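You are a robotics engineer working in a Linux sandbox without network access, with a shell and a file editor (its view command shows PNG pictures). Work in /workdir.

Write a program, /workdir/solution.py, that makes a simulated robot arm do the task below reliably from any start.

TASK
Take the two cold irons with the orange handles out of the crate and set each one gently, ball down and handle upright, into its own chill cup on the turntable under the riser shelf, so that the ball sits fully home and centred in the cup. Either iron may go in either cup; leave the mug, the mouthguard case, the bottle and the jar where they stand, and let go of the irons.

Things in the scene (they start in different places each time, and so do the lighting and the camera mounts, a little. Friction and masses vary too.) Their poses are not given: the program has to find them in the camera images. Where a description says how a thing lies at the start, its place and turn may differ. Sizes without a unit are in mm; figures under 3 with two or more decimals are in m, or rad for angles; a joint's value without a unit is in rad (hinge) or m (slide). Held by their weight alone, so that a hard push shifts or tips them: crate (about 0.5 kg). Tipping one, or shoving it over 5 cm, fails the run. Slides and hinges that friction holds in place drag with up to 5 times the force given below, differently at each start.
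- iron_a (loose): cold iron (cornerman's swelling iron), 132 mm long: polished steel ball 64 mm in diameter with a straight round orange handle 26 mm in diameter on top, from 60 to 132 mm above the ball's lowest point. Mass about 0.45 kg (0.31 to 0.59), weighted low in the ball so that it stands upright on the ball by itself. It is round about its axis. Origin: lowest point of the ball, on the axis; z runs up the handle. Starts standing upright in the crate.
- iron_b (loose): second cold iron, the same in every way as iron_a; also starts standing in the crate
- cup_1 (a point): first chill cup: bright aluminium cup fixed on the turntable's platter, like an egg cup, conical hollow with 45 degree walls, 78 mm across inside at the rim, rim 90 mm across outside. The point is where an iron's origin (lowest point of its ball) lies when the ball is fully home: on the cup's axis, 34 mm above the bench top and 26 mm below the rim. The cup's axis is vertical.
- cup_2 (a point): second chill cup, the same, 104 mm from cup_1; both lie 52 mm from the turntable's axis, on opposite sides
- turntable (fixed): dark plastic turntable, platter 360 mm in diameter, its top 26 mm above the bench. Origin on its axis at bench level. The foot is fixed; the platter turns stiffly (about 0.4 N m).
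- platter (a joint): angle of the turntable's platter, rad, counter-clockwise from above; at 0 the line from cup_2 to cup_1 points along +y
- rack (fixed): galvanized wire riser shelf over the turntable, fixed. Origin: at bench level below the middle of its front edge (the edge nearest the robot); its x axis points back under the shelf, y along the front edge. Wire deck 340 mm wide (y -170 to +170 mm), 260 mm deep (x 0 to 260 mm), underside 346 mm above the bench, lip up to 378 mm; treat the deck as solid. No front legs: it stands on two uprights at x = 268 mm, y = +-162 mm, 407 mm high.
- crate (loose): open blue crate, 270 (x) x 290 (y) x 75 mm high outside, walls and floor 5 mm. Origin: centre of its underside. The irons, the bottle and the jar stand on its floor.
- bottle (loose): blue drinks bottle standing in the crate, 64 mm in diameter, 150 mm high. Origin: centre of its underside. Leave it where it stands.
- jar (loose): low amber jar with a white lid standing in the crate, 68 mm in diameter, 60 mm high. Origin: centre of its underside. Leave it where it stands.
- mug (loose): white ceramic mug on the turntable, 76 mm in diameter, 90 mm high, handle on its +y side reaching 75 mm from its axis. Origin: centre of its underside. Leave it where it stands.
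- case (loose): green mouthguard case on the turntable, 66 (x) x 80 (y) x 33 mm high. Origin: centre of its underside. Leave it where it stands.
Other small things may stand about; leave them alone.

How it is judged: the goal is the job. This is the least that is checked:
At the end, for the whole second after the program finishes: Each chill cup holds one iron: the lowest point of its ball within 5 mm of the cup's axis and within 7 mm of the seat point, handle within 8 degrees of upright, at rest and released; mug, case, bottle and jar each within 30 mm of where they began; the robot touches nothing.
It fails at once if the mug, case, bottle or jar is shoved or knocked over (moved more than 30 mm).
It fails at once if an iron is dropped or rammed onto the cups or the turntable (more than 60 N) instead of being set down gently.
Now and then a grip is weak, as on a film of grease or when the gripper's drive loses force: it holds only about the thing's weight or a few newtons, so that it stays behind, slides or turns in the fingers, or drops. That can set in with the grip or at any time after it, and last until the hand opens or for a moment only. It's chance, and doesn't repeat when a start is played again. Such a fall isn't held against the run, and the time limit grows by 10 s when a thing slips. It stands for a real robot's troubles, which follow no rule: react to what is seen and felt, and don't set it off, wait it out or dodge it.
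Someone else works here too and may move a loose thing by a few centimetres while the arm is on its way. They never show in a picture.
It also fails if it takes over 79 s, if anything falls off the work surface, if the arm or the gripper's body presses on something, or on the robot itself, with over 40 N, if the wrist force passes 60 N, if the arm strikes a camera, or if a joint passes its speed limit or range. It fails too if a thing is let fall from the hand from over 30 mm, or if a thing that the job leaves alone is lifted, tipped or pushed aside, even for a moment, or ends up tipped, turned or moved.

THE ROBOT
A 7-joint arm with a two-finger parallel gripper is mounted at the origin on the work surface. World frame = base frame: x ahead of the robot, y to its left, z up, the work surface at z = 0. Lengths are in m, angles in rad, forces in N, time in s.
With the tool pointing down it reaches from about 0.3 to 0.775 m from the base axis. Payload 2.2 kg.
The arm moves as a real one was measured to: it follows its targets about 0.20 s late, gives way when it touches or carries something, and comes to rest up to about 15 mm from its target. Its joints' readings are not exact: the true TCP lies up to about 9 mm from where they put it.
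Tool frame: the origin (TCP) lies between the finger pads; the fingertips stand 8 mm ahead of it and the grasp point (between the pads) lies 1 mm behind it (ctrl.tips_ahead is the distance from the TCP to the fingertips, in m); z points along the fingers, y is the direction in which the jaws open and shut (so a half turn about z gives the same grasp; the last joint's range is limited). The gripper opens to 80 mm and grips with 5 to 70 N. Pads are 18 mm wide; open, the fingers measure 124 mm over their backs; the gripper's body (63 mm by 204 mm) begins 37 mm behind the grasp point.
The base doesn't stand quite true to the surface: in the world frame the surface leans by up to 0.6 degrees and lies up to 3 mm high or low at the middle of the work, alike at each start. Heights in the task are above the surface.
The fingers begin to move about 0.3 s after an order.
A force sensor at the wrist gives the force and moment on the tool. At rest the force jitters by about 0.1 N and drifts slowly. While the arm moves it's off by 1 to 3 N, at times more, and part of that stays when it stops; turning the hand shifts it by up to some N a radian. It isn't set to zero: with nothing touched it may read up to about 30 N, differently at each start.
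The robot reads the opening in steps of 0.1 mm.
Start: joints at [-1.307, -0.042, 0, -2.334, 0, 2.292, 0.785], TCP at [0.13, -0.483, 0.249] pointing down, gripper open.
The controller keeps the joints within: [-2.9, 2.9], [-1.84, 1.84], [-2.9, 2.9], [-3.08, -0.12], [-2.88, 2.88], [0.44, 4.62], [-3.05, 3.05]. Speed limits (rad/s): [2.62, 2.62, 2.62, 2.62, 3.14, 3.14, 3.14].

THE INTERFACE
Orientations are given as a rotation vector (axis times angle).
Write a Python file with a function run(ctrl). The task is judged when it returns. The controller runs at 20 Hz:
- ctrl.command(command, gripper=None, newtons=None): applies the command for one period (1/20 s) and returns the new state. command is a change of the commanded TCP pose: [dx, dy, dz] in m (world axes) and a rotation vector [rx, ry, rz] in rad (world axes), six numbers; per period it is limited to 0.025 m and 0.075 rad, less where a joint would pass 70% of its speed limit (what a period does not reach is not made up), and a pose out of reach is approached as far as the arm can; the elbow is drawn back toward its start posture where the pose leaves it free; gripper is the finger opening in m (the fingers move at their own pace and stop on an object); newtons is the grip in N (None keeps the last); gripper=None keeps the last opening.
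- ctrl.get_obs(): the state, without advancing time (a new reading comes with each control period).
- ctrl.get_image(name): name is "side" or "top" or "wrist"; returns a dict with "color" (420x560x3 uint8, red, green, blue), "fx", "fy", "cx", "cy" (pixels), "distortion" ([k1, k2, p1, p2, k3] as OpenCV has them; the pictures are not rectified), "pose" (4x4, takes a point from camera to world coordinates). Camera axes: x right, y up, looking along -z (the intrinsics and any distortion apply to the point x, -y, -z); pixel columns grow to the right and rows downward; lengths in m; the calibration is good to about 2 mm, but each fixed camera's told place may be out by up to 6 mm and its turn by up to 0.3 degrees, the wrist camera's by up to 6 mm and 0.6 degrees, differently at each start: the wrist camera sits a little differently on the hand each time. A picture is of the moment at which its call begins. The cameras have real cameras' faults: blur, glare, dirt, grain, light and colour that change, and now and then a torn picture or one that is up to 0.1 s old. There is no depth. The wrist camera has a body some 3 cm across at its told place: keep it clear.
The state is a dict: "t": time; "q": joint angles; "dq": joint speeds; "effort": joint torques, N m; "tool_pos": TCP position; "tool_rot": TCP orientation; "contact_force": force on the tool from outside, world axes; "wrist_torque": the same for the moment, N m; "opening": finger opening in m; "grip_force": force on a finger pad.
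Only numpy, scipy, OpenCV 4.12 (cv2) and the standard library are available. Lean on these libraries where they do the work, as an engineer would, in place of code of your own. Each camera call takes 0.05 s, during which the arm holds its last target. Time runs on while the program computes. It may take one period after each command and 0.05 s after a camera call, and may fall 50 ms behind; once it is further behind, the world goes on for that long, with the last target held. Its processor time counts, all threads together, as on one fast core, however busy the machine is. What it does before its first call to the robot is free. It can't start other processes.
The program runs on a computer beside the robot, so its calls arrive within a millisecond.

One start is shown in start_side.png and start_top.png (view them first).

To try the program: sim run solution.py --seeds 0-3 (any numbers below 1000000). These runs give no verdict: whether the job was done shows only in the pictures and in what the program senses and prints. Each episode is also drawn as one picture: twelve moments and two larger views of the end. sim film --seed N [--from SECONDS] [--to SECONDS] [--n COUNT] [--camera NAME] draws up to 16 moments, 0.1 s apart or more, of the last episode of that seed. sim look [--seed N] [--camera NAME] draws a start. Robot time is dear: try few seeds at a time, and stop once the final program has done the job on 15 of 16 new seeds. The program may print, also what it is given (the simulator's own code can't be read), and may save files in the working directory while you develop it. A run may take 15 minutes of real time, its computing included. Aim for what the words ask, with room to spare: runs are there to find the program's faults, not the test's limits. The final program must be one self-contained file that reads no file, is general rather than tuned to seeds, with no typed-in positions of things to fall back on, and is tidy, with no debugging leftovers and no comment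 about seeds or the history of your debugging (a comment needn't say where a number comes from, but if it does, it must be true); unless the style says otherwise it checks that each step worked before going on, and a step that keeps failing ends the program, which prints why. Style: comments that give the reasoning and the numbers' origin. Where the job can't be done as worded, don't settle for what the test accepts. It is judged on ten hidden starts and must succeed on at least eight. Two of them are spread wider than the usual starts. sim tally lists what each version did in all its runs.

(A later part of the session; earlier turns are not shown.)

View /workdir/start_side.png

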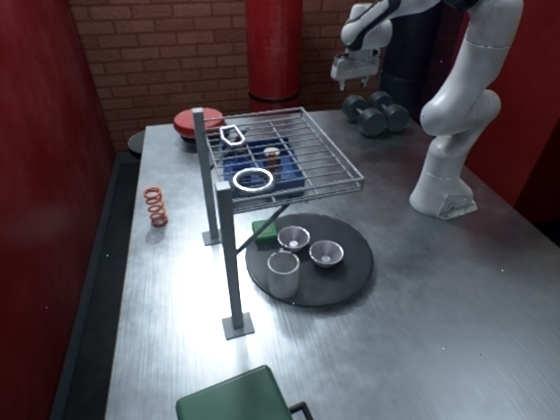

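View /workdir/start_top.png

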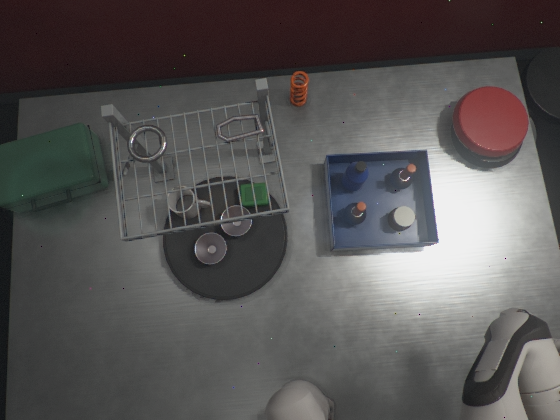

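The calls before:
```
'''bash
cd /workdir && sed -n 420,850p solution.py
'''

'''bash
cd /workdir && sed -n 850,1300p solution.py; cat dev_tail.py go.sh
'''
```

```text
FOREARM = [(0, 0.035, 0, 0.055), (0, 0.080, 0, 0.052), (0, 0.085, -0.07, 0.042), (0, 0.06, -0.14, 0.05),
           (0, 0, -0.21, 0.062), (0, 0, -0.29, 0.062), (0, 0, -0.38, 0.08)]
WRIST = [(0, 0, 0.005, 0.055), (0.045, 0.015, 0, 0.055), (0.088, 0.043, 0, 0.053), (0.088, 0, 0, 0.05),
         (0.088, -0.035, 0, 0.048)]
HAND = ([(0, 0, -0.145, 0.047), (0, 0, -0.118, 0.047), (0, 0.055, -0.125, 0.032)]
        + [(0.0646, 0, -0.0839, 0.022)]  # camera
        + [(x, y, z, 0.012) for x in (-0.0205, 0.0205) for y in np.linspace(-0.091, 0.091, 9)
           for z in (-0.049, -0.071, -0.093)]
        + [(0, y, -0.049, 0.012) for y in np.linspace(-0.091, 0.091, 9)]
        + [(0, y, z, 0.012) for y in (-0.040, 0.040) for z in (-0.002, -0.024)])  # fingers at OPEN
BODY = [(4, np.array(FOREARM)), (5, np.array(WRIST)), (7, np.array(HAND))]


def link_frames(q):
    """Frames of the seven links and the tool for a batch of postures."""
    frames, frame = [], np.eye(4)
    for (a, d, twist), angle in zip(LINKS, q.T):
        level = 1 - abs(twist)
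        link = np.array([[1, 0, 0, a], [0, level, -twist, -d * twist], [0, twist, level, d * level], [0, 0, 0, 1]])
        turn = np.tile(np.eye(4), (len(q), 1, 1))
        turn[:, 0, 0] = turn[:, 1, 1] = np.cos(angle)
        turn[:, 1, 0], turn[:, 0, 1] = np.sin(angle), -np.sin(angle)
        frame = frame @ link @ turn
        frames.append(frame)
    return np.stack(frames + [frame @ FLANGE_TO_TOOL], 1)


def jacobian_rows(frames):
    """The transposed Jacobian: for each joint, the twist it gives the TCP."""
    axes = frames[..., :7, :3, 2]
    return np.concatenate([np.cross(axes, frames[..., 7:, :3, 3] - frames[..., :7, :3, 3]), axes], -1)


def leg_times(paths, speed):
    """Time for each leg of a path at this speed, or at the turning speed."""
    legs = np.diff(paths, axis=-2)
    return 1e-4 + np.maximum(np.linalg.norm(legs[..., :3], axis=-1) / speed,
                             np.linalg.norm(legs[..., 3:], axis=-1) / TURN_SPEED)


def joint_leg_times(paths, speed, postures, frames):
    """Leg times that also respect the joints' speeds."""
    rows = jacobian_rows(frames)
    manipulability = np.sqrt(np.abs(np.linalg.det(rows.swapaxes(-1, -2) @ rows)))
    # Near a singularity the real joints may move much faster than predicted: the controller
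    # was seen to cut steps short at a manipulability under 0.005.  Slow down well before that.
    caution = np.clip(0.015 / (np.minimum(manipulability[:, 1:], manipulability[:, :-1]) + 1e-6), 1, 4)
    return np.maximum(caution * leg_times(paths, speed), (np.abs(np.diff(postures, axis=1)) / Q_SPEED).max(-1))


def predict(paths, q, q_rest):
    """Postures and link frames that the controller will pass through along each path."""
    q = np.tile(q, (len(paths), 1))
    frames = link_frames(q)
    times = np.pad(leg_times(paths, 0.25), ((0, 0), (1, 0)))
    track = []
    for poses, time in zip(paths.swapaxes(0, 1), times.T):
        wanted = tool_rotation(poses)
        for pull in (np.minimum(time, 0.5)[:, None] * ELBOW_PULL * (q_rest - q), 0 * q):
            rows, tool = jacobian_rows(frames), frames[:, 7, :3]
            turn = 0.5 * np.cross(tool[:, :, :3], wanted, axis=1).sum(2)  # small-angle rotation vector
            error = np.hstack([poses[:, :3] - tool[:, :, 3], turn]) - np.einsum("nji,nj->ni", rows, pull)
            damped = rows.swapaxes(1, 2) @ rows + 1e-4 * np.eye(6)
            q = q + pull + np.clip(rows @ np.linalg.solve(damped, error[..., None]), -0.5, 0.5)[..., 0]
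            frames = link_frames(q)
        track.append((q, frames))
    return [np.stack(part, 1) for part in zip(*track)]


def arcs(starts, ends, count, bends=np.zeros((1, 2, 5))):
    """Bezier paths in cylindrical coordinates about the base: radius, azimuth, height, yaw from
    the radial, tilt.  The bends shift the two inner control points off the two ends."""
    a, b = (np.column_stack([np.hypot(p[:, 0], p[:, 1]), azimuth(p), p[:, 2], p[:, 3] - azimuth(p), p[:, 4]])
            for p in (np.atleast_2d(starts), np.atleast_2d(ends)))
    s = np.linspace(0, 1, count)[:, None, None]
    path = a + s * s * (3 - 2 * s) * (b - a)
    # Near 40 degrees of tilt the forearm lines up with the tool.  If the hand is turned aside just
    # then, joint 5 rolls over and the wrist's housing ends up on top, too high for the shelf.
    # So a large change of tilt goes in thirds: point away from the base, tilt, turn aside.
    first, second, third = np.clip(3 * s[..., 0] - np.arange(3)[:, None, None], 0, 1)
    in_thirds = np.stack([a[:, 3] * (1 - first) + b[:, 3] * third, a[:, 4] + (b[:, 4] - a[:, 4]) * second], -1)
    path[..., 3:] = np.where(np.abs(b - a)[:, 4:] > np.radians(20), in_thirds, path[..., 3:])
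    path = path + 3 * s * (1 - s) * ((1 - s) * bends[:, 0] + s * bends[:, 1])
    path[..., 3] += path[..., 1]
    path[..., :2] = path[..., :1] * heading(path[..., 1])[..., :2]
    return path.swapaxes(0, 1)


# ---------------------------------------------------------------- scene and planning

def solid_distance(*beyond):
    """Signed distance to a solid, from how far a point lies beyond each pair of its faces."""
    return np.sqrt(sum(np.maximum(b, 0) ** 2 for b in beyond)) + np.minimum(np.maximum.reduce(beyond), 0)


def post(centre, radius, top):
    x, y, radius, top = np.float32([*centre[:2], radius, top])
    return lambda p: solid_distance(np.sqrt((p[0] - x) ** 2 + (p[1] - y) ** 2) - radius, p[2] - top)


def box(placement, *spans):
    x, y, cos, sin = np.float32([*placement.origin[:2], np.cos(placement.yaw), np.sin(placement.yaw)])

    def distance(p):
        local = (cos * (p[0] - x) + sin * (p[1] - y), cos * (p[1] - y) - sin * (p[0] - x), p[2])
        return solid_distance(*(np.maximum(float(low) - v, v - float(high)) for v, (low, high) in zip(local, spans)))
    return distance


class Iron:
    def __init__(self, top):
        self.top = top
        self.cup = None       # index of the cup it sits in
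        self.checked = False  # seen to be home and upright there


class Scene:
    """What is known of the layout."""

    def __init__(self, top, side):
        self.cups = find_cups(top)
        self.axis = np.mean(self.cups, 0)
        self.rack = find_rack([top, side], self.axis)
        # The deeper cup is filled first, so that the hand never has to reach over a seated iron.
        self.cups.sort(key=lambda cup: -self.rack.local(cup)[0])
        self.crate = find_crate(top)
        self.clutter = bench_clutter(top)
        self.decoys = [place for place in find_handles(top) if not self.in_crate(place)]
        # Both irons are somewhere in the crate; the wrist camera will tell where.
        self.irons = [Iron(self.standing_top(self.crate.origin)) for _ in range(2)]
        self.crate_grid = Grid(self.crate.origin[:2], (0.22, 0.22), 0.003)
        self.bottle_hint = bottle_score(top, self.crate_grid)
        self.bottle = self.place_bottle(self.bottle_hint)

    def in_crate(self, place):
        return (np.abs(self.crate.local(place)) < CRATE_HALF).all(-1)

    def cup_under(self, place):
        return next((i for i, cup in enumerate(self.cups) if flat_distance(place, cup) < 0.04), None)

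    def standing_top(self, place):
        """Top of an iron that stands upright at this place."""
        floor = (CRATE_FLOOR if self.in_crate(place) else CUP_SEAT_Z if self.cup_under(place) is not None
                 else PLATTER_Z if flat_distance(place, self.axis) < PLATTER_R else 0.0)
        return np.append(place[:2], floor + TOP_HEIGHT)

    def seated_top(self, cup):
        return self.cups[cup] + (CUP_SEAT_Z - CUP_RIM_Z + TOP_HEIGHT) * UP

    def place_bottle(self, score):
        cells = self.crate_grid.xy
        free = (np.abs(self.crate.local(cells)) < CRATE_HALF - 0.015).all(-1)
        for iron in self.irons:
            free &= flat_distance(cells, iron.top) > 0.058
        return self.crate_grid.peak(np.where(free, score, -1))[0]

    def update_crate(self, picture):
        """Take in a wrist picture from above the crate; return the irons that it should show but does not."""
        places = [p for p in find_handles(picture) if flat_distance(p, self.crate.origin) < 0.19]
        irons = [iron for iron in self.irons if self.in_crate(iron.top)]
        for iron, place in zip(irons, places):
            iron.top, _ = spot_top(picture, place + (CRATE_FLOOR + TOP_HEIGHT) * UP, 0.025)
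        self.bottle = self.place_bottle(bottle_score(picture, self.crate_grid) + 0.5 * self.bottle_hint)
        return irons[len(places):]

    def shift_crate_contents(self, shift):
        self.bottle = self.bottle + shift
        for iron in self.irons:
            if self.in_crate(iron.top):
                iron.top = iron.top + shift

    def solids(self, without):
        """Distance functions of everything to keep clear of, but for one iron."""
        width, behind_axis = RACK_HALF_WIDTH + 0.01, self.rack.local(self.axis)[0] + 0.035
        found = [
            post(self.bottle, BOTTLE_R, BOTTLE_TOP),
            box(self.crate, *np.outer(CRATE_HALF, [-1, 1]), (-1, CRATE_Z)),
            post(self.axis, CUP_ORBIT + CUP_R, CUP_RIM_Z),
            # The mug and the case stand behind the cups: that part of the platter is kept out of whole.
            box(self.rack, (behind_axis, RACK_DEPTH), (-width, width), (-1, MUG_TOP)),
            box(self.rack, (-0.005, RACK_DEPTH + 0.03), (-width, width), (RACK_UNDERSIDE, RACK_TOP))]
        for side in (-1, 1):  # the uprights, and their braces that reach forward to the middle of the deck
            found.append(box(self.rack, (0.10, RACK_DEPTH + 0.03), side * 0.162 + np.array([-0.015, 0.015]), (-1, RACK_TOP)))
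        for iron in self.irons:
            if iron is not without:
                found += [post(iron.top, 0.013, iron.top[2] + 0.003), post(iron.top, BALL_R, iron.top[2] - 0.065)]
        return found


# Room is weighed against time.  The errors of cameras and arm add up to about 12 mm, so
# 30 mm of room are free of charge, and 12 mm cost nearly as much as a second grip.
AMPLE_ROOM, LEAST_ROOM, REGRIP_TIME = 0.030, 0.008, 13.0
BLOCKED = 1e4  # added to the cost of what has less than the least room


def crowding_cost(room):
    return 8.0 * (np.maximum(AMPLE_ROOM - room, 0) / 0.015) ** 2


def contortion_cost(poses, postures):
    """Cost of postures that are hard to get out of: the elbow far aside, or the wrist rolled over.
    In a sound posture joint 6 is past half a turn just when the grip is flat."""
    elbow, roll, bend = np.abs(postures[:, 2]), np.abs(postures[:, 4]), postures[:, 5] - np.pi
    misbent = np.where(is_steep(poses), bend - 0.3, -bend)
    return 8 * np.maximum([elbow - 0.8 * ELBOW_SWING, roll - 1.7, misbent], 0).sum(0)


# The key poses of the short straight moves at either end of a route.

def at_stand(grip):
    """Taking an iron that stands in the open: wait, grip, lift."""
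    return np.array([backed_off(grip), grip, lifted(grip)])


def at_cup(seat):
    return np.array([before_cup(seat), over_cup(seat), seat])


def drawn_in(bearing):
    """A pose close to the base, above everything but the shelf and short of that."""
    return np.r_[0.36 * heading(bearing) + 0.26 * UP, bearing, np.radians(5)]


def is_steep(grip):
    """With a steep grip, the top of the held handle lies below the wrist picture's edge."""
    return grip[..., 4] < np.radians(40)


def backed_off(grip):
    # The fingertips are over 25 mm above the handle, and the camera sees its top over them.
    return shifted(grip, -0.06 * np.sin(grip[4]), 0.06)


def lifted(grip):
    # The ball is 25 mm above the crate's wall.
    return np.r_[grip[:2], CRATE_Z + 0.025 + TOP_HEIGHT - GRIP_DEPTH, grip[3:]]


def over_cup(seat):
    # The ball clears the rim by 12 mm.
    return shifted(seat, up=CUP_RIM_Z - CUP_SEAT_Z + 0.012)


def before_cup(seat):
    # From 70 mm back the camera sees most of the rim past the handle.  The cup's
    # height is not yet measured here, hence the extra 14 mm.
    return shifted(over_cup(seat), -0.07, 0.014)


class Planner:
    """Chooses grips and routes by running batches of candidates through the arm model."""

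    # Steep grips for a crowded crate, flat ones for the shelf, and none where the wrist is singular.
    TILTS = np.radians([10, 20, 27, 50, 55])

    def __init__(self, scene, arm):
        self.scene, self.arm = scene, arm
        self.q_rest = np.array(arm.state["q"])
        self.random = np.random.default_rng(0)

    def room(self, paths, postures, frames, without, loaded=False):
        """Clearance by path, sample and hazard.  If loaded, the iron's ball counts as part of the hand."""
        centres = np.concatenate([frames[:, :, link, :3, :3] @ part[:, :3].T + frames[:, :, link, :3, 3:]
                                  for link, part in BODY], -1)
        radii = np.concatenate([part[:, 3] for _, part in BODY])
        if loaded:
            ball = paths[..., :3] - (TOP_HEIGHT - GRIP_DEPTH - BALL_R) * UP
            centres, radii = np.concatenate([centres, ball[..., None]], -1), np.append(radii, BALL_R)
        points, radii = np.moveaxis(centres, -2, 0).astype(np.float32, order="C"), np.float32(radii)
        rooms = [(solid(points) - radii).min(-1) for solid in self.scene.solids(without)]
        # The wrist may swing out over other things on the bench; those in the pictures are about 8 cm high.
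        links = len(FOREARM) + len(WRIST)
        rooms.append((points[2] - radii)[..., :links].min(-1) - 0.08)
        rooms.append((post((0, 0), 0.09, 0.40)(points) - radii).min(-1))  # the robot's own column
        # Nearness to a joint limit (0.2 rad count as ample) and failure to reach are lack of room too.
        rooms.append(0.15 * np.minimum(postures - Q_LOW, Q_HIGH - postures).min(-1))
        rooms.append(AMPLE_ROOM + 0.01 - np.linalg.norm(frames[:, :, 7, :3, 3] - paths[..., :3], axis=-1))
        return np.stack(rooms, -1)

    def route(self, keys, speed, held=None, target=None):
        """An arc to the first key pose that also leaves the arm in a good posture for the other
        keys, at which it handles the target iron; and the time for each leg of the arc."""
        count = 28
        # Begin with plain lifts and pulls toward the base; if all are tight, search around the best.
        plain = [(-pull, 0, lift, 0, 0) for lift, pull in [(0, 0), (0.07, 0), (0.2, 0), (0, 0.13), (0.1, 0.13), (0.1, 0.26)]]
        bends = np.array(list(itertools.product(plain, repeat=2)))
        for spread in (1.0, 1.0, 0.7, 0.7, 0.5, 0.3, 0.2, 0.2):
            paths = arcs(self.arm.pose, keys[0], count, bends)
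            whole = np.concatenate([paths, np.tile(keys, (len(paths), 1, 1))], 1)
            postures, frames = predict(whole, self.arm.state["q"], self.q_rest)
            room = self.room(paths, postures[:, :count], frames[:, :count], held, loaded=held is not None)
            later = self.room(whole[:, count:], postures[:, count:], frames[:, count:], target).min(1)
            times = joint_leg_times(paths, speed, postures[:, :count], frames[:, :count])
            crowding = np.hstack([crowding_cost(room.min(1)), crowding_cost(room).mean(1), crowding_cost(later)])
            cost = 2 * times.sum(1) + crowding.sum(1)  # twice, as slow legs are also the least predictable
            contortion = contortion_cost(whole[:, -1], postures[:, -1])
            cost += contortion
            if held is not None:
                cost += 15 * paths[..., 2].max(1)  # carry low: should the grip fail, the fall is short
            best = np.argmin(cost)
            # The ends are given; what counts is how much tighter than they the way between is.
            tightest, ends = room[best].min(0), room[best, [0, -1]].min(0)
            if (tightest > np.minimum(ends - 0.003, 0.022)).all() and later[best].min() > 0.015 and contortion[best] < 3:
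                break
            parents = bends[np.argsort(cost)[:4]].repeat(11, 0)
            bends = np.concatenate([bends[[best]], parents + self.random.normal(
                0, spread * np.array([0.12, 0.25, 0.10, 0.9, 0]), parents.shape)])
        if (tightest < np.minimum(ends - 0.003, LEAST_ROOM)).any():
            raise Failure("there is no clear way to %s" % np.round(keys[0], 2))
        return paths[best], times[best]

    def tightest(self, keys, iron):
        """Least room at these key poses from the posture the arm really has, which may differ from the planned one."""
        postures, frames = predict(keys[None], self.arm.state["q"], self.q_rest)
        return self.room(keys[None], postures, frames, iron).min()

    def costs(self, visits, iron):
        """Cost of the room at each of a batch of visits (key poses), for one batch after another.
        The ways between them are run through only for the posture they lead to."""
        pieces, start = [], self.arm.pose
        for keys in visits:
            pieces += [arcs(start, keys[:, 0], 16), keys]
            start = keys[:, -1]
        paths = np.concatenate(pieces, 1)
        postures, frames = predict(paths, self.arm.state["q"], self.q_rest)
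        costs = []
        for keys, end in zip(visits, np.cumsum([piece.shape[1] for piece in pieces])[1::2]):
            span = slice(end - keys.shape[1], end)
            room = self.room(keys, postures[:, span], frames[:, span], iron).min(1)
            aside = keys[:, 0, 3] - azimuth(keys[:, 0])  # turning aside takes time and strains the wrist
            cost = crowding_cost(room).sum(1) + contortion_cost(keys[:, -1], postures[:, end - 1]) + 2 * aside ** 2
            costs.append(cost + BLOCKED * (room.min(1) < LEAST_ROOM))
        return costs

    @staticmethod
    def grips(top, yaws, tilts):
        return np.array([[*(top - GRIP_DEPTH * UP), yaw, tilt] for tilt in tilts for yaw in yaws])

    def seats(self, cup, tilts, iron):
        """For each tilt, the best pose in which to hold an iron in this cup, and its cost."""
        yaws = self.scene.rack.yaw + np.radians(np.arange(-50, 51, 10))
        seats = self.grips(self.scene.seated_top(cup), yaws, tilts)
        cost = self.costs([np.array([at_cup(seat) for seat in seats])], iron)[0].reshape(len(tilts), -1)
        return seats.reshape(len(tilts), -1, 5)[np.arange(len(tilts)), cost.argmin(1)], cost.min(1)

    def choose(self, cup):
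        """The next iron, its grip, and the pose in which to let go of it on the bench (None: go to the cup)."""
        seats, seat_costs = self.seats(cup, self.TILTS, None)
        if seat_costs.min() > BLOCKED:
            raise Failure("the hand cannot reach the cup")
        turns = np.radians(np.arange(-72, 73, 9))
        cup_visits = np.array([at_cup(seat) for seat in seats]).repeat(len(turns), 0)
        options = []
        for iron in self.scene.irons:
            if iron.cup is None:
                grips = self.grips(iron.top, azimuth(iron.top) + turns, self.TILTS)
                picking, placing = self.costs([np.array([at_stand(grip) for grip in grips]), cup_visits], iron)
                for cost, regrip in ((picking + placing, False), (picking + seat_costs.min() + REGRIP_TIME, True)):
                    options.append((cost.min(), iron, grips[cost.argmin()], regrip))
        cost, iron, grip, regrip = min(options, key=lambda option: option[0])
        if cost > BLOCKED:
            raise Failure("the hand cannot reach an iron")
        return iron, grip, self.resting_pose(iron, grip, seats[seat_costs.argmin()]) if regrip else None

    def resting_pose(self, iron, grip, seat):
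        """A pose that stands the iron on bare bench, where it can be taken again for the given seat."""
        scene, cells = self.scene, BENCH.xy
        outside = np.linalg.norm(np.maximum(np.abs(scene.crate.local(cells)) - CRATE_HALF, 0), axis=-1)
        radius = np.linalg.norm(cells, axis=-1)
        # Keep well off the crate and the platter, at radii where the hand tilts freely.
        free = ((outside > 0.08) & (flat_distance(cells, scene.axis) > PLATTER_R + 0.07)
                & (radius > 0.42) & (radius < 0.62) & (scene.rack.local(cells)[..., 0] < 0))
        detour = 2 * flat_distance(cells, iron.top) + flat_distance(cells, scene.axis)
        merit = np.where(free, -4 * detour - 100 * np.maximum(scene.clutter - 0.04, 0), -np.inf)
        options = []
        for _ in range(12):
            place, value = BENCH.peak(merit)
            merit[flat_distance(cells, place) < 0.07] = -np.inf
            for turn in np.radians(np.arange(-50, 51, 25)):
                options.append((-value, *self.grips(place + TOP_HEIGHT * UP, [azimuth(place) + turn], [grip[4], seat[4]])))
        visits = [[(at_stand(grip), at_stand(down)[::-1], at_stand(again), at_cup(seat))[i] for _, down, again in options]
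                  for i in range(4)]
        cost = sum(self.costs(np.array(visits), iron)[1:]) + [option[0] for option in options]
        if cost.min() > BLOCKED:
            raise Failure("there is no free place on the bench for a second grip")
        return options[cost.argmin()][1]


# ---------------------------------------------------------------- motion

class Arm:
    """Follows poses.  The arm is soft (about 450 N/m, measured) and its joints stick, so the
    command is offset by a PID term on the error between where it is and where it is due."""

    # Gains per period.  Tried on the arm: it rings at a proportional gain of 1 and is unstable at 1.4.
    KP, KI, KD = 0.6, 0.23, 0.7
    USUAL_ERROR = np.repeat([0.017, 0.06], 3)  # what friction and inertia cause at full speed

    def __init__(self, ctrl):
        self.ctrl, self.state = ctrl, ctrl.get_obs()
        self.sent = tool_frame(self.state)
        self.pose = np.r_[self.state["tool_pos"], azimuth(self.sent[:3, 0]), 0.0]
        self.recent = deque([self.pose] * 5, maxlen=5)
        self.forces = deque([self.state["contact_force"]] * 3, maxlen=3)
        self.trim, self.push, self.error = np.zeros((3, 6))
        self.holding = False

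    @property
    def position(self):
        return self.state["tool_pos"]

    @property
    def force(self):
        return np.median(self.forces, 0)

    def step(self, pose, opening=None):
        """One control period."""
        self.pose = pose
        lead = self.trim + self.push
        target = transform(Rotation.from_rotvec(lead[3:]).as_matrix() @ tool_rotation(pose), pose[:3] + lead[:3])
        turn = Rotation.from_matrix(target[:3, :3] @ self.sent[:3, :3].T).as_rotvec()
        self.state = self.ctrl.command(np.r_[target[:3, 3] - self.sent[:3, 3], turn], opening, GRIP_FORCE)
        self.sent = target
        self.forces.append(self.state["contact_force"])
        # The last five poses average to the one of four periods (the arm's lag) before the next.
        due = np.mean(self.recent, 0)
        speed = np.linalg.norm(pose[:3] - self.recent[-1][:3]) / PERIOD
        self.recent.append(pose)
        turn = Rotation.from_matrix(tool_rotation(due) @ tool_frame(self.state)[:3, :3].T).as_rotvec()
        before, self.error = self.error, np.r_[due[:3] - self.position, turn]
        # The integral works only near rest: wound up against sliding friction, it would overshoot by 1 cm.
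```

```text
        # The integral works only near rest: wound up against sliding friction, it would overshoot by 1 cm.
        # An error beyond the usual means that the controller cut a step short, and is made up at once.
        usual = np.clip(self.error, -self.USUAL_ERROR, self.USUAL_ERROR)
        self.trim = self.trim + self.KI * (usual / (1 + speed / 0.006) + self.error - usual)
        self.push = np.clip(self.KP * self.error + self.KD * (self.error - before), -self.USUAL_ERROR, self.USUAL_ERROR)
        if self.holding and self.state["opening"] < EMPTY:
            self.holding = False
            raise IronLost("the iron has slipped from the fingers")

    def follow(self, path, times, max_force):
        """Run along a path with 0.4 s ramps; on meeting more than max_force, go back a little and raise Bump."""
        clock = np.r_[0, np.cumsum(times)]
        ticks = np.clip(np.arange(-4, clock[-1] / PERIOD + 6) * PERIOD, 0, clock[-1])
        ticks = ndimage.uniform_filter1d(ticks, 9, mode="nearest")[1:]
        zero, passed, progress = self.force, [], 0.0
        while progress < len(ticks):
            time = np.interp(progress, np.arange(len(ticks)), ticks)
            passed.append(np.array([np.interp(time, clock, column) for column in path.T]))
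            self.step(passed[-1])
            if np.linalg.norm(self.force - zero) > max_force:
                for earlier in passed[:-21:-1]:
                    self.step(earlier)
                self.settle()
                raise Bump("the arm touched something")
            # Wait for an arm that has fallen behind, so that it does not cut a corner.
            progress += np.clip(2 - np.abs(self.error / self.USUAL_ERROR).max(), 0.3, 1)

    def move(self, pose, speed, max_force=10.0):
        """A short straight move.  The sensor is off by up to 3 N in motion, at times more."""
        path = np.array([self.pose, pose])
        self.follow(path, leg_times(path, speed), max_force)

    def settle(self, tolerance=0.004, patience=1.0):
        """Hold the pose until the arm is still and within tolerance (1 mm counts as 0.4 degrees)."""
        for i in range(round(patience / PERIOD)):
            before = self.position
            self.step(self.pose)
            near = np.linalg.norm(self.error[:3]) < tolerance and np.linalg.norm(self.error[3:]) < 7 * tolerance
            if i >= 3 and near and np.linalg.norm(self.position - before) < 0.0005:
                return

    def set_jaws(self, opening):
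        """Move the fingers and wait for them: they start 0.3 s late and then cover 5 mm a period."""
        for i in range(30):
            before, trim = self.state["opening"], self.trim
            self.step(self.pose, opening)
            self.trim = trim  # do not fight what the fingers push against
            now = self.state["opening"]
            if abs(now - opening) < 0.002 or (i > 9 and abs(now - before) < 0.0002):
                return

    def press(self, zero, load, floor):
        """Bear down with this load while yielding sideways, but not below the floor height."""
        calm = 0
        for _ in range(50):
            excess = self.force - zero - load * UP
            if self.position[2] < floor and excess[2] < 0:  # the handle is sliding up through the fingers
                break
            # The command moves by 0.35 mm/N, which at 450 N/m is a loop gain of 0.16 a period.
            command = self.sent[:3, 3] + np.clip(0.00035 * excess, -0.0015, 0.0015)
            here = np.r_[self.position, self.pose[3:]]
            self.recent.extend([here] * 5)
            self.trim[:3], self.push[:3] = command - self.position, 0
            self.step(here)
            steady = np.linalg.norm(excess[:2]) < 0.8 and abs(excess[2]) < 1.2
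            calm = calm + 1 if steady and np.linalg.norm(self.error[3:]) < 0.02 else 0
            if calm >= 3:
                break


# ---------------------------------------------------------------- the job

class Job:
    ROUNDS = 14  # a clean job takes four to six

    def __init__(self, ctrl):
        self.ctrl, self.arm = ctrl, Arm(ctrl)
        self.mount = calibrate_wrist(self.still_picture("wrist"), self.arm.state)
        self.scene = Scene(self.still_picture("top"), self.still_picture("side"))
        self.planner = Planner(self.scene, self.arm)
        self.crate_known = False
        self.iron = None      # the one being dealt with
        self.sighting = None  # where its top was last seen from close by
        self.offset = None    # of its top from the TCP, while it is held

    def say(self, text):
        print("%5.1f s  %s" % (self.ctrl.get_obs()["t"], text))

    # Seeing

    def still_picture(self, camera):
        """The median of three pictures, which drops a torn one and some grain."""
        shots = [self.ctrl.get_image(camera) for _ in range(3)]
        a, b, c = (shot["color"] for shot in shots)
        return Picture({**shots[1], "color": np.maximum(np.minimum(a, b), np.minimum(np.maximum(a, b), c))})

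    def wrist_picture(self, still=False):
        picture = self.still_picture("wrist") if still else Picture(self.ctrl.get_image("wrist"))
        picture.pose = picture.pose @ self.mount
        return picture

    def look(self, measure, tries=5):
        """The mean of two wrist measurements that agree, which a torn or stale picture does not; or None."""
        seen = []
        for _ in range(tries):
            value = measure(self.wrist_picture())
            if value is not None:
                for earlier in seen:
                    if flat_distance(value, earlier) < 0.0015 and abs(value[2] - earlier[2]) < 0.004:
                        return (value + earlier) / 2
                seen.append(value)
        return None

    def top_by_hand(self, height):
        """The top of a handle that is about this far above the TCP, relative to the TCP; or None."""
        def measure(picture):
            position = self.ctrl.get_obs()["tool_pos"]
            top = measure_top(picture, position + height * UP, 0.018)
            return None if top is None else top - position
        return self.look(measure, tries=4)

    def top_in_hand(self):
        """The held handle's top relative to the TCP; the last known, if it cannot be seen."""
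        offset = None if is_steep(self.arm.pose) else self.top_by_hand(GRIP_DEPTH)
        if offset is not None:
            self.offset = offset
        return self.offset

    def travel(self, keys, target=None):
        """Go to the first key pose, ready to handle the target iron at the others."""
        held = target if self.arm.holding else None
        path, times = self.planner.route(np.atleast_2d(keys), 0.40 if held is None else 0.30, held, target)
        self.arm.follow(path, times, max_force=16.0)
        self.arm.settle(0.008)

    def survey_crate(self):
        """Look straight down into the crate: things may have been moved since the first pictures."""
        centre = self.scene.crate.origin
        # The camera is pitched 18 degrees toward the fingers; from 0.4 m up it sees the whole crate over them.
        self.travel(shifted(np.r_[centre[:2], 0.40, azimuth(centre), np.radians(18)], ahead=-0.06))
        missing = self.scene.update_crate(self.wrist_picture(still=True))
        if missing:
            self.iron = missing[0]
            raise IronLost("an iron is missing from the crate")
        self.crate_known = True

    def raise_elbow(self):
        """Draw the hand in and point it down; there the controller brings a swung elbow back up."""
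        arm = self.arm
        self.travel(drawn_in(azimuth(arm.position)))
        for _ in range(50):
            if abs(arm.state["q"][2]) < ELBOW_SWING / 2:
                break
            arm.step(arm.pose)

    def search(self, lost):
        """Swing the arm out of the fixed cameras' way and find a lost iron; it rights itself where it falls."""
        arm, scene = self.arm, self.scene
        scene.irons.remove(lost)
        arm.step(arm.pose, OPEN)
        self.travel(drawn_in(np.copysign(1.15, arm.position[1])))
        known = scene.decoys + [iron.top for iron in scene.irons]
        # The side camera sees under the shelf.  What neither sees is looked for in the crate, from the wrist.
        sightings = (place for camera in ("top", "side") for place in find_handles(self.still_picture(camera))
                     if np.hypot(*place[:2]) < 0.8 and all(flat_distance(place, other) > 0.055 for other in known))
        found = Iron(scene.standing_top(next(sightings, scene.crate.origin)))
        found.cup = scene.cup_under(found.top)
        scene.irons.append(found)
        self.crate_known &= not scene.in_crate(found.top)

    # Handling

    def find_standing(self, iron):
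        """Measure an iron from the waiting pose, giving it time to stop if it rocks."""
        for _ in range(3):
            top = self.look(lambda picture: measure_top(picture, iron.top, 0.05))
            if top is not None:
                return top
            self.arm.settle()
        raise IronLost("the iron is not where it was expected")

    def close_on_handle(self):
        self.arm.set_jaws(0.0)
        if not EMPTY < self.arm.state["opening"] < 0.034:
            self.release()
            raise Setback("the fingers did not close on the handle")
        self.arm.holding, self.offset = True, GRIP_DEPTH * UP

    def release(self, retreat=backed_off):
        self.arm.holding = False
        self.arm.set_jaws(OPEN)
        if self.arm.state["opening"] < OPEN - 0.01:
            raise Failure("the gripper does not open")
        self.arm.move(retreat(self.arm.pose), 0.12)
        self.arm.settle()

    def pick(self, iron, grip):
        arm = self.arm
        arm.step(arm.pose, OPEN)
        self.travel(at_stand(grip), iron)
        top = self.find_standing(iron)
        shift = (top - iron.top) * [1, 1, 0]
        seen_here = self.sighting is not None and flat_distance(top, self.sighting) < 0.008
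        self.sighting = top
        # The arm's error changes by up to about 15 mm between the survey and here.  A shift of that
        # size holds for the bottle too; after a larger one, see what else has been moved.
        if np.linalg.norm(shift) > 0.019 and not seen_here:
            iron.top = top
            self.crate_known &= not self.scene.in_crate(top)
            raise Setback("the iron has moved")
        if self.scene.in_crate(top):
            self.scene.shift_crate_contents(shift)
        iron.top = top
        grip = np.r_[top - GRIP_DEPTH * UP, grip[3:]]
        if self.planner.tightest(at_stand(grip), iron) < LEAST_ROOM:
            raise Setback("the arm has arrived in an awkward posture")
        # The last look is from between the fingers: it takes out what is left of the
        # arm's error, and shows whether the iron was moved during the approach.
        depth = 0.0 if is_steep(grip) else GRIP_DEPTH
        for _ in range(3):
            arm.move(np.r_[iron.top - depth * UP, grip[3:]], 0.10)
            arm.settle(0.003)
            offset = self.top_by_hand(depth)
            if offset is None or np.hypot(*offset[:2]) > 0.014:
                arm.move(backed_off(np.r_[iron.top - GRIP_DEPTH * UP, grip[3:]]), 0.12)
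                raise Setback("the handle is not between the fingers")
            iron.top = arm.position + offset
            if np.linalg.norm(offset - depth * UP) < 0.0045:
                break
        if is_steep(grip):
            arm.move(np.r_[iron.top - GRIP_DEPTH * UP, grip[3:]], 0.06)
            arm.settle(0.003)
        self.close_on_handle()
        self.lift()

    def lift(self):
        """Lift to carrying height, checking while the fall would be short that the iron comes along."""
        arm, grip = self.arm, self.arm.pose
        before = self.top_in_hand()
        try:
            arm.move(shifted(grip, up=0.025), 0.10, max_force=16.0)  # the weight takes back 10 mm of that at first
            arm.settle(0.008)
            slid = before[2] - self.top_in_hand()[2]
            if arm.state["grip_force"] < 0.5 * GRIP_FORCE or slid > 0.004:
                arm.move(shifted(grip, up=max(slid, 0)), 0.05, max_force=16.0)
                arm.settle()
                self.release()
                raise Setback("the grip is weak")
            arm.move(lifted(grip), 0.18)
        except IronLost as loss:  # it has dropped back to where it stood
            arm.set_jaws(OPEN)
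            raise Setback(loss)

    def set_down(self, top, in_cup):
        """Lower the held iron until it stands with its top about here, and let go."""
        arm = self.arm
        seat = np.r_[top - self.top_in_hand(), arm.pose[3:]]
        arm.move(shifted(seat, up=0.012), 0.12)
        arm.settle(0.003)
        zero = arm.force
        # At 20 mm/s the touch is gentle.  The heights may be out by 15 mm.
        while arm.force[2] - zero[2] < 2.0:
            if arm.position[2] < seat[2] - 0.015 or arm.pose[2] < seat[2] - 0.03:
                break
            arm.step(shifted(arm.pose, up=-0.02 * PERIOD))
        floor = arm.position[2] - 0.012
        if in_cup:
            # On the cone's wall the ball pushes the hand sideways; yielding to that slides it home.
            arm.press(zero, 2 * IRON_WEIGHT, floor)
        # With only the iron's weight handed over, nothing springs when the fingers open.
        arm.press(zero, IRON_WEIGHT, floor)
        self.release(before_cup if in_cup else backed_off)

    def measure_cup(self, cup):
        rim = self.look(lambda picture: measure_cup(picture, self.scene.cups[cup]))
        if rim is not None:
            self.scene.cups[cup] = rim
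        return rim is not None

    def place_in_cup(self, iron, cup):
        arm = self.arm
        tilt = arm.pose[4]
        for attempt in range(3):
            try:
                (seat,), _ = self.planner.seats(cup, [tilt], iron)
                # If the rim did not show well, look from further back.
                self.travel([shifted(before_cup(seat), -0.02 * attempt), *at_cup(seat)], iron)
                if self.planner.tightest(at_cup(seat), iron) < LEAST_ROOM or not self.measure_cup(cup):
                    continue
                seat[:3] = self.scene.seated_top(cup) - self.top_in_hand()
                arm.move(over_cup(seat), 0.10, max_force=7.0)  # 0.4 N m turn the platter: 8 N on a cup
                arm.settle(0.006)
                iron.cup = cup
                return self.set_down(self.scene.seated_top(cup), in_cup=True)
            except Bump as bump:
                if not arm.holding:
                    raise
                iron.cup = None
                self.say(bump)
        raise Failure("the iron could not be brought to the cup")

    def stand_on_bench(self, iron, pose):
        self.travel(at_stand(pose)[::-1], iron)
        iron.top = pose[:3] + GRIP_DEPTH * UP
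        self.set_down(iron.top, in_cup=False)

    def check_cup(self, iron):
        """From the waiting pose at its cup, see that an iron is home and upright, and right it if it leans."""
        arm, scene = self.arm, self.scene
        iron.top = scene.seated_top(iron.cup)
        iron.top = self.find_standing(iron)
        self.measure_cup(iron.cup)  # if the iron hides too much of the rim, the last measurement stands
        # Left to itself in the cone the ball can only lie at the bottom, so the top's offset is all lean.
        ball = scene.seated_top(iron.cup) - (TOP_HEIGHT - BALL_R) * UP
        shaft = iron.top - ball
        if abs(np.linalg.norm(shaft) - (TOP_HEIGHT - BALL_R)) > 0.012:
            raise IronLost("the iron is not in the cup")
        lean = np.arctan2(np.hypot(*shaft[:2]), shaft[2])
        self.say("iron in cup %d leans %.1f degrees" % (iron.cup + 1, np.degrees(lean)))
        iron.checked = lean < MAX_LEAN
        if iron.checked:
            return
        # Closing over the ball rights a sideways lean; a lean along the fingers is taken out by
        # changing the hand's tilt, which is never let below the one that clears the shelf.
        yaw, tilt = arm.pose[3:]
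        forward = np.arctan2(shaft @ heading(yaw), shaft[2])
        hold = iron.top - GRIP_DEPTH * shaft / np.linalg.norm(shaft)
        left = heading(yaw + np.pi / 2)
        hold -= np.clip((hold - ball) @ left, -0.015, 0.015) * left
        grip = np.r_[hold, yaw, tilt + max(-forward, 0)]
        arm.step(arm.pose, WIDE_OPEN)
        arm.move(before_cup(grip), 0.09)
        arm.move(grip, 0.09)
        arm.settle(0.003)
        self.close_on_handle()
        upright = ball + (TOP_HEIGHT - BALL_R - GRIP_DEPTH + 0.012) * UP
        arm.move(np.r_[upright, yaw, grip[4] + forward], 0.04, max_force=16.0)
        arm.settle()
        self.set_down(self.scene.seated_top(iron.cup), in_cup=True)

    def advance(self):
        """Do the next thing that the scene calls for."""
        scene = self.scene
        for iron in scene.irons:
            if iron.cup is not None and not iron.checked:
                self.iron = iron
                if flat_distance(self.arm.pose, scene.cups[iron.cup]) > 0.10:
                    seats, costs = self.planner.seats(iron.cup, Planner.TILTS, iron)
                    self.travel(at_cup(seats[costs.argmin()]), iron)
                return self.check_cup(iron)
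        if abs(self.arm.state["q"][2]) > ELBOW_SWING:
            self.raise_elbow()
        if not self.crate_known:
            self.survey_crate()
        cup = min({0, 1} - {iron.cup for iron in scene.irons})
        self.iron, grip, rest = self.planner.choose(cup)
        self.say("taking the iron at (%.3f, %.3f), tilt %.0f degrees, to %s" % (
            *grip[:2], np.degrees(grip[4]), "cup %d" % (cup + 1) if rest is None else "the bench"))
        self.pick(self.iron, grip)
        if rest is None:
            self.place_in_cup(self.iron, cup)
        else:
            self.stand_on_bench(self.iron, rest)

    def finish(self):
        setbacks = Counter()
        for _ in range(self.ROUNDS):
            try:
                self.advance()
            except Setback as setback:
                self.say(setback)
                setbacks[str(setback)] += 1
                if self.arm.holding or setbacks[str(setback)] > 3:
                    raise Failure("cannot get past this: %s" % setback)
                if isinstance(setback, IronLost):
                    self.search(self.iron)
            if all(iron.checked for iron in self.scene.irons):
                return self.say("both irons are home")
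        raise Failure("too many tries")


def run(ctrl):
    try:
        Job(ctrl).finish()
    except (Failure, Setback) as reason:
        print("stopped:", reason)

# ---- development wrapper
import pickle, os, time as _time
_run=run
class Spy:
    def __init__(s,c): s.c=c;s.log=[];s.pics=[];s.job=None;s.notes=[];s.limit=77.5
    def get_obs(s): return s.c.get_obs()
    def get_image(s,n):
        t=s.c.get_obs();i=s.c.get_image(n);s.pics.append((t['t'],n,i,t));return i
    def command(s,*a):
        if s.c.get_obs()['t']>s.limit: raise Failure('DEV time')
        o=s.c.command(*a);A=s.job.arm;s.log.append(dict(o,pose=A.pose.copy(),trim=A.trim.copy(),cmd=a[0]));return o
def run(ctrl):
    np.set_printoptions(precision=2,suppress=True,linewidth=200)
    spy=Spy(ctrl);V=[]
    def note(x): V.append('%5.1f %s'%(ctrl.get_obs()['t'],x))
    def wrap(cls,name,f):
        g=getattr(cls,name)
        def h(self,*a,**k):
            r=g(self,*a,**k);note(name+' '+f(self,r,*a));return r
        setattr(cls,name,h)
    mm=lambda r:'None' if r is None else str((r*1000).round(1))
    wrap(Job,'top_by_hand',lambda s,r,h:mm(r));wrap(Job,'find_standing',lambda s,r,i:mm(r)+' vs '+mm(i.top))
    wrap(Job,'measure_cup',lambda s,r,c:str(r)+mm(s.scene.cups[c]))
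    wrap(Job,'travel',lambda s,r,*a:'q %s pred %s err %s'%(s.arm.state['q'],spy.qp,s.arm.error*1000))
    wrap(Job,'survey_crate',lambda s,r:'bottle %s irons %s'%(mm(s.scene.bottle),[mm(i.top) for i in s.scene.irons]))
    wrap(Planner,'tightest',lambda s,r,*a:'%.0f'%(r*1000))
    def rt(s,r,*a): spy.qp=predict(r[0][None],s.arm.state['q'],s.q_rest)[0][0,-1];return '%.1fs'%r[1].sum()
    wrap(Planner,'route',rt)
    wrap(Arm,'press',lambda s,r,z,l,f:'F %s pos %s rot %s'%(s.force-z,mm(s.position),np.degrees(s.error[3:])))
    wrap(Arm,'set_jaws',lambda s,r,o:'%.1f %.0fN'%(1000*s.state['opening'],s.state['grip_force']))
    def sy(s,r,x):
        if 'slipped' in str(x) or 'weak' in str(x): spy.limit+=9
        return str(x)
    wrap(Job,'say',sy)
    #INJECT
    job=None
    try:
        job=Job(spy);spy.job=job;b0=job.scene.bottle.copy();note('bottle %s irons %s cups %s'%(mm(b0),[mm(i.top) for i in job.scene.irons],[mm(c) for c in job.scene.cups]));job.finish()
    except (Failure,Setback) as e: print('stopped:',e)
    except Exception:
        import traceback;print(traceback.format_exc())
    T=ctrl.get_obs()['t']
    for n in('top','side','wrist'): spy.get_image(n)
    key='%d'%(spy.pics[3][2]['pose'][0,3]*1e6)
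    info=dict(log=spy.log,pics=spy.pics,notes=V,T=T)
    if job: info.update(mount=job.mount,cups=job.scene.cups,bottle=job.scene.bottle,rack=tuple(job.scene.rack),crate=tuple(job.scene.crate))
    pickle.dump(info,open('/workdir/logs/%s.pkl'%key,'wb'));open('/workdir/logs/%s.txt'%key,'w').write('\n'.join(V)+'\n');tr=np.abs([l['trim'] for l in spy.log]).max(0)*1000;print('log',key,'trim %.0f %.0f'%(tr[:3].max(),tr[3:].max()),'tight',[n.split()[-1] for n in V if 'tightest' in n])
cat solution.py dev_tail.py > dev.py; sim run dev.py --seeds $1
```

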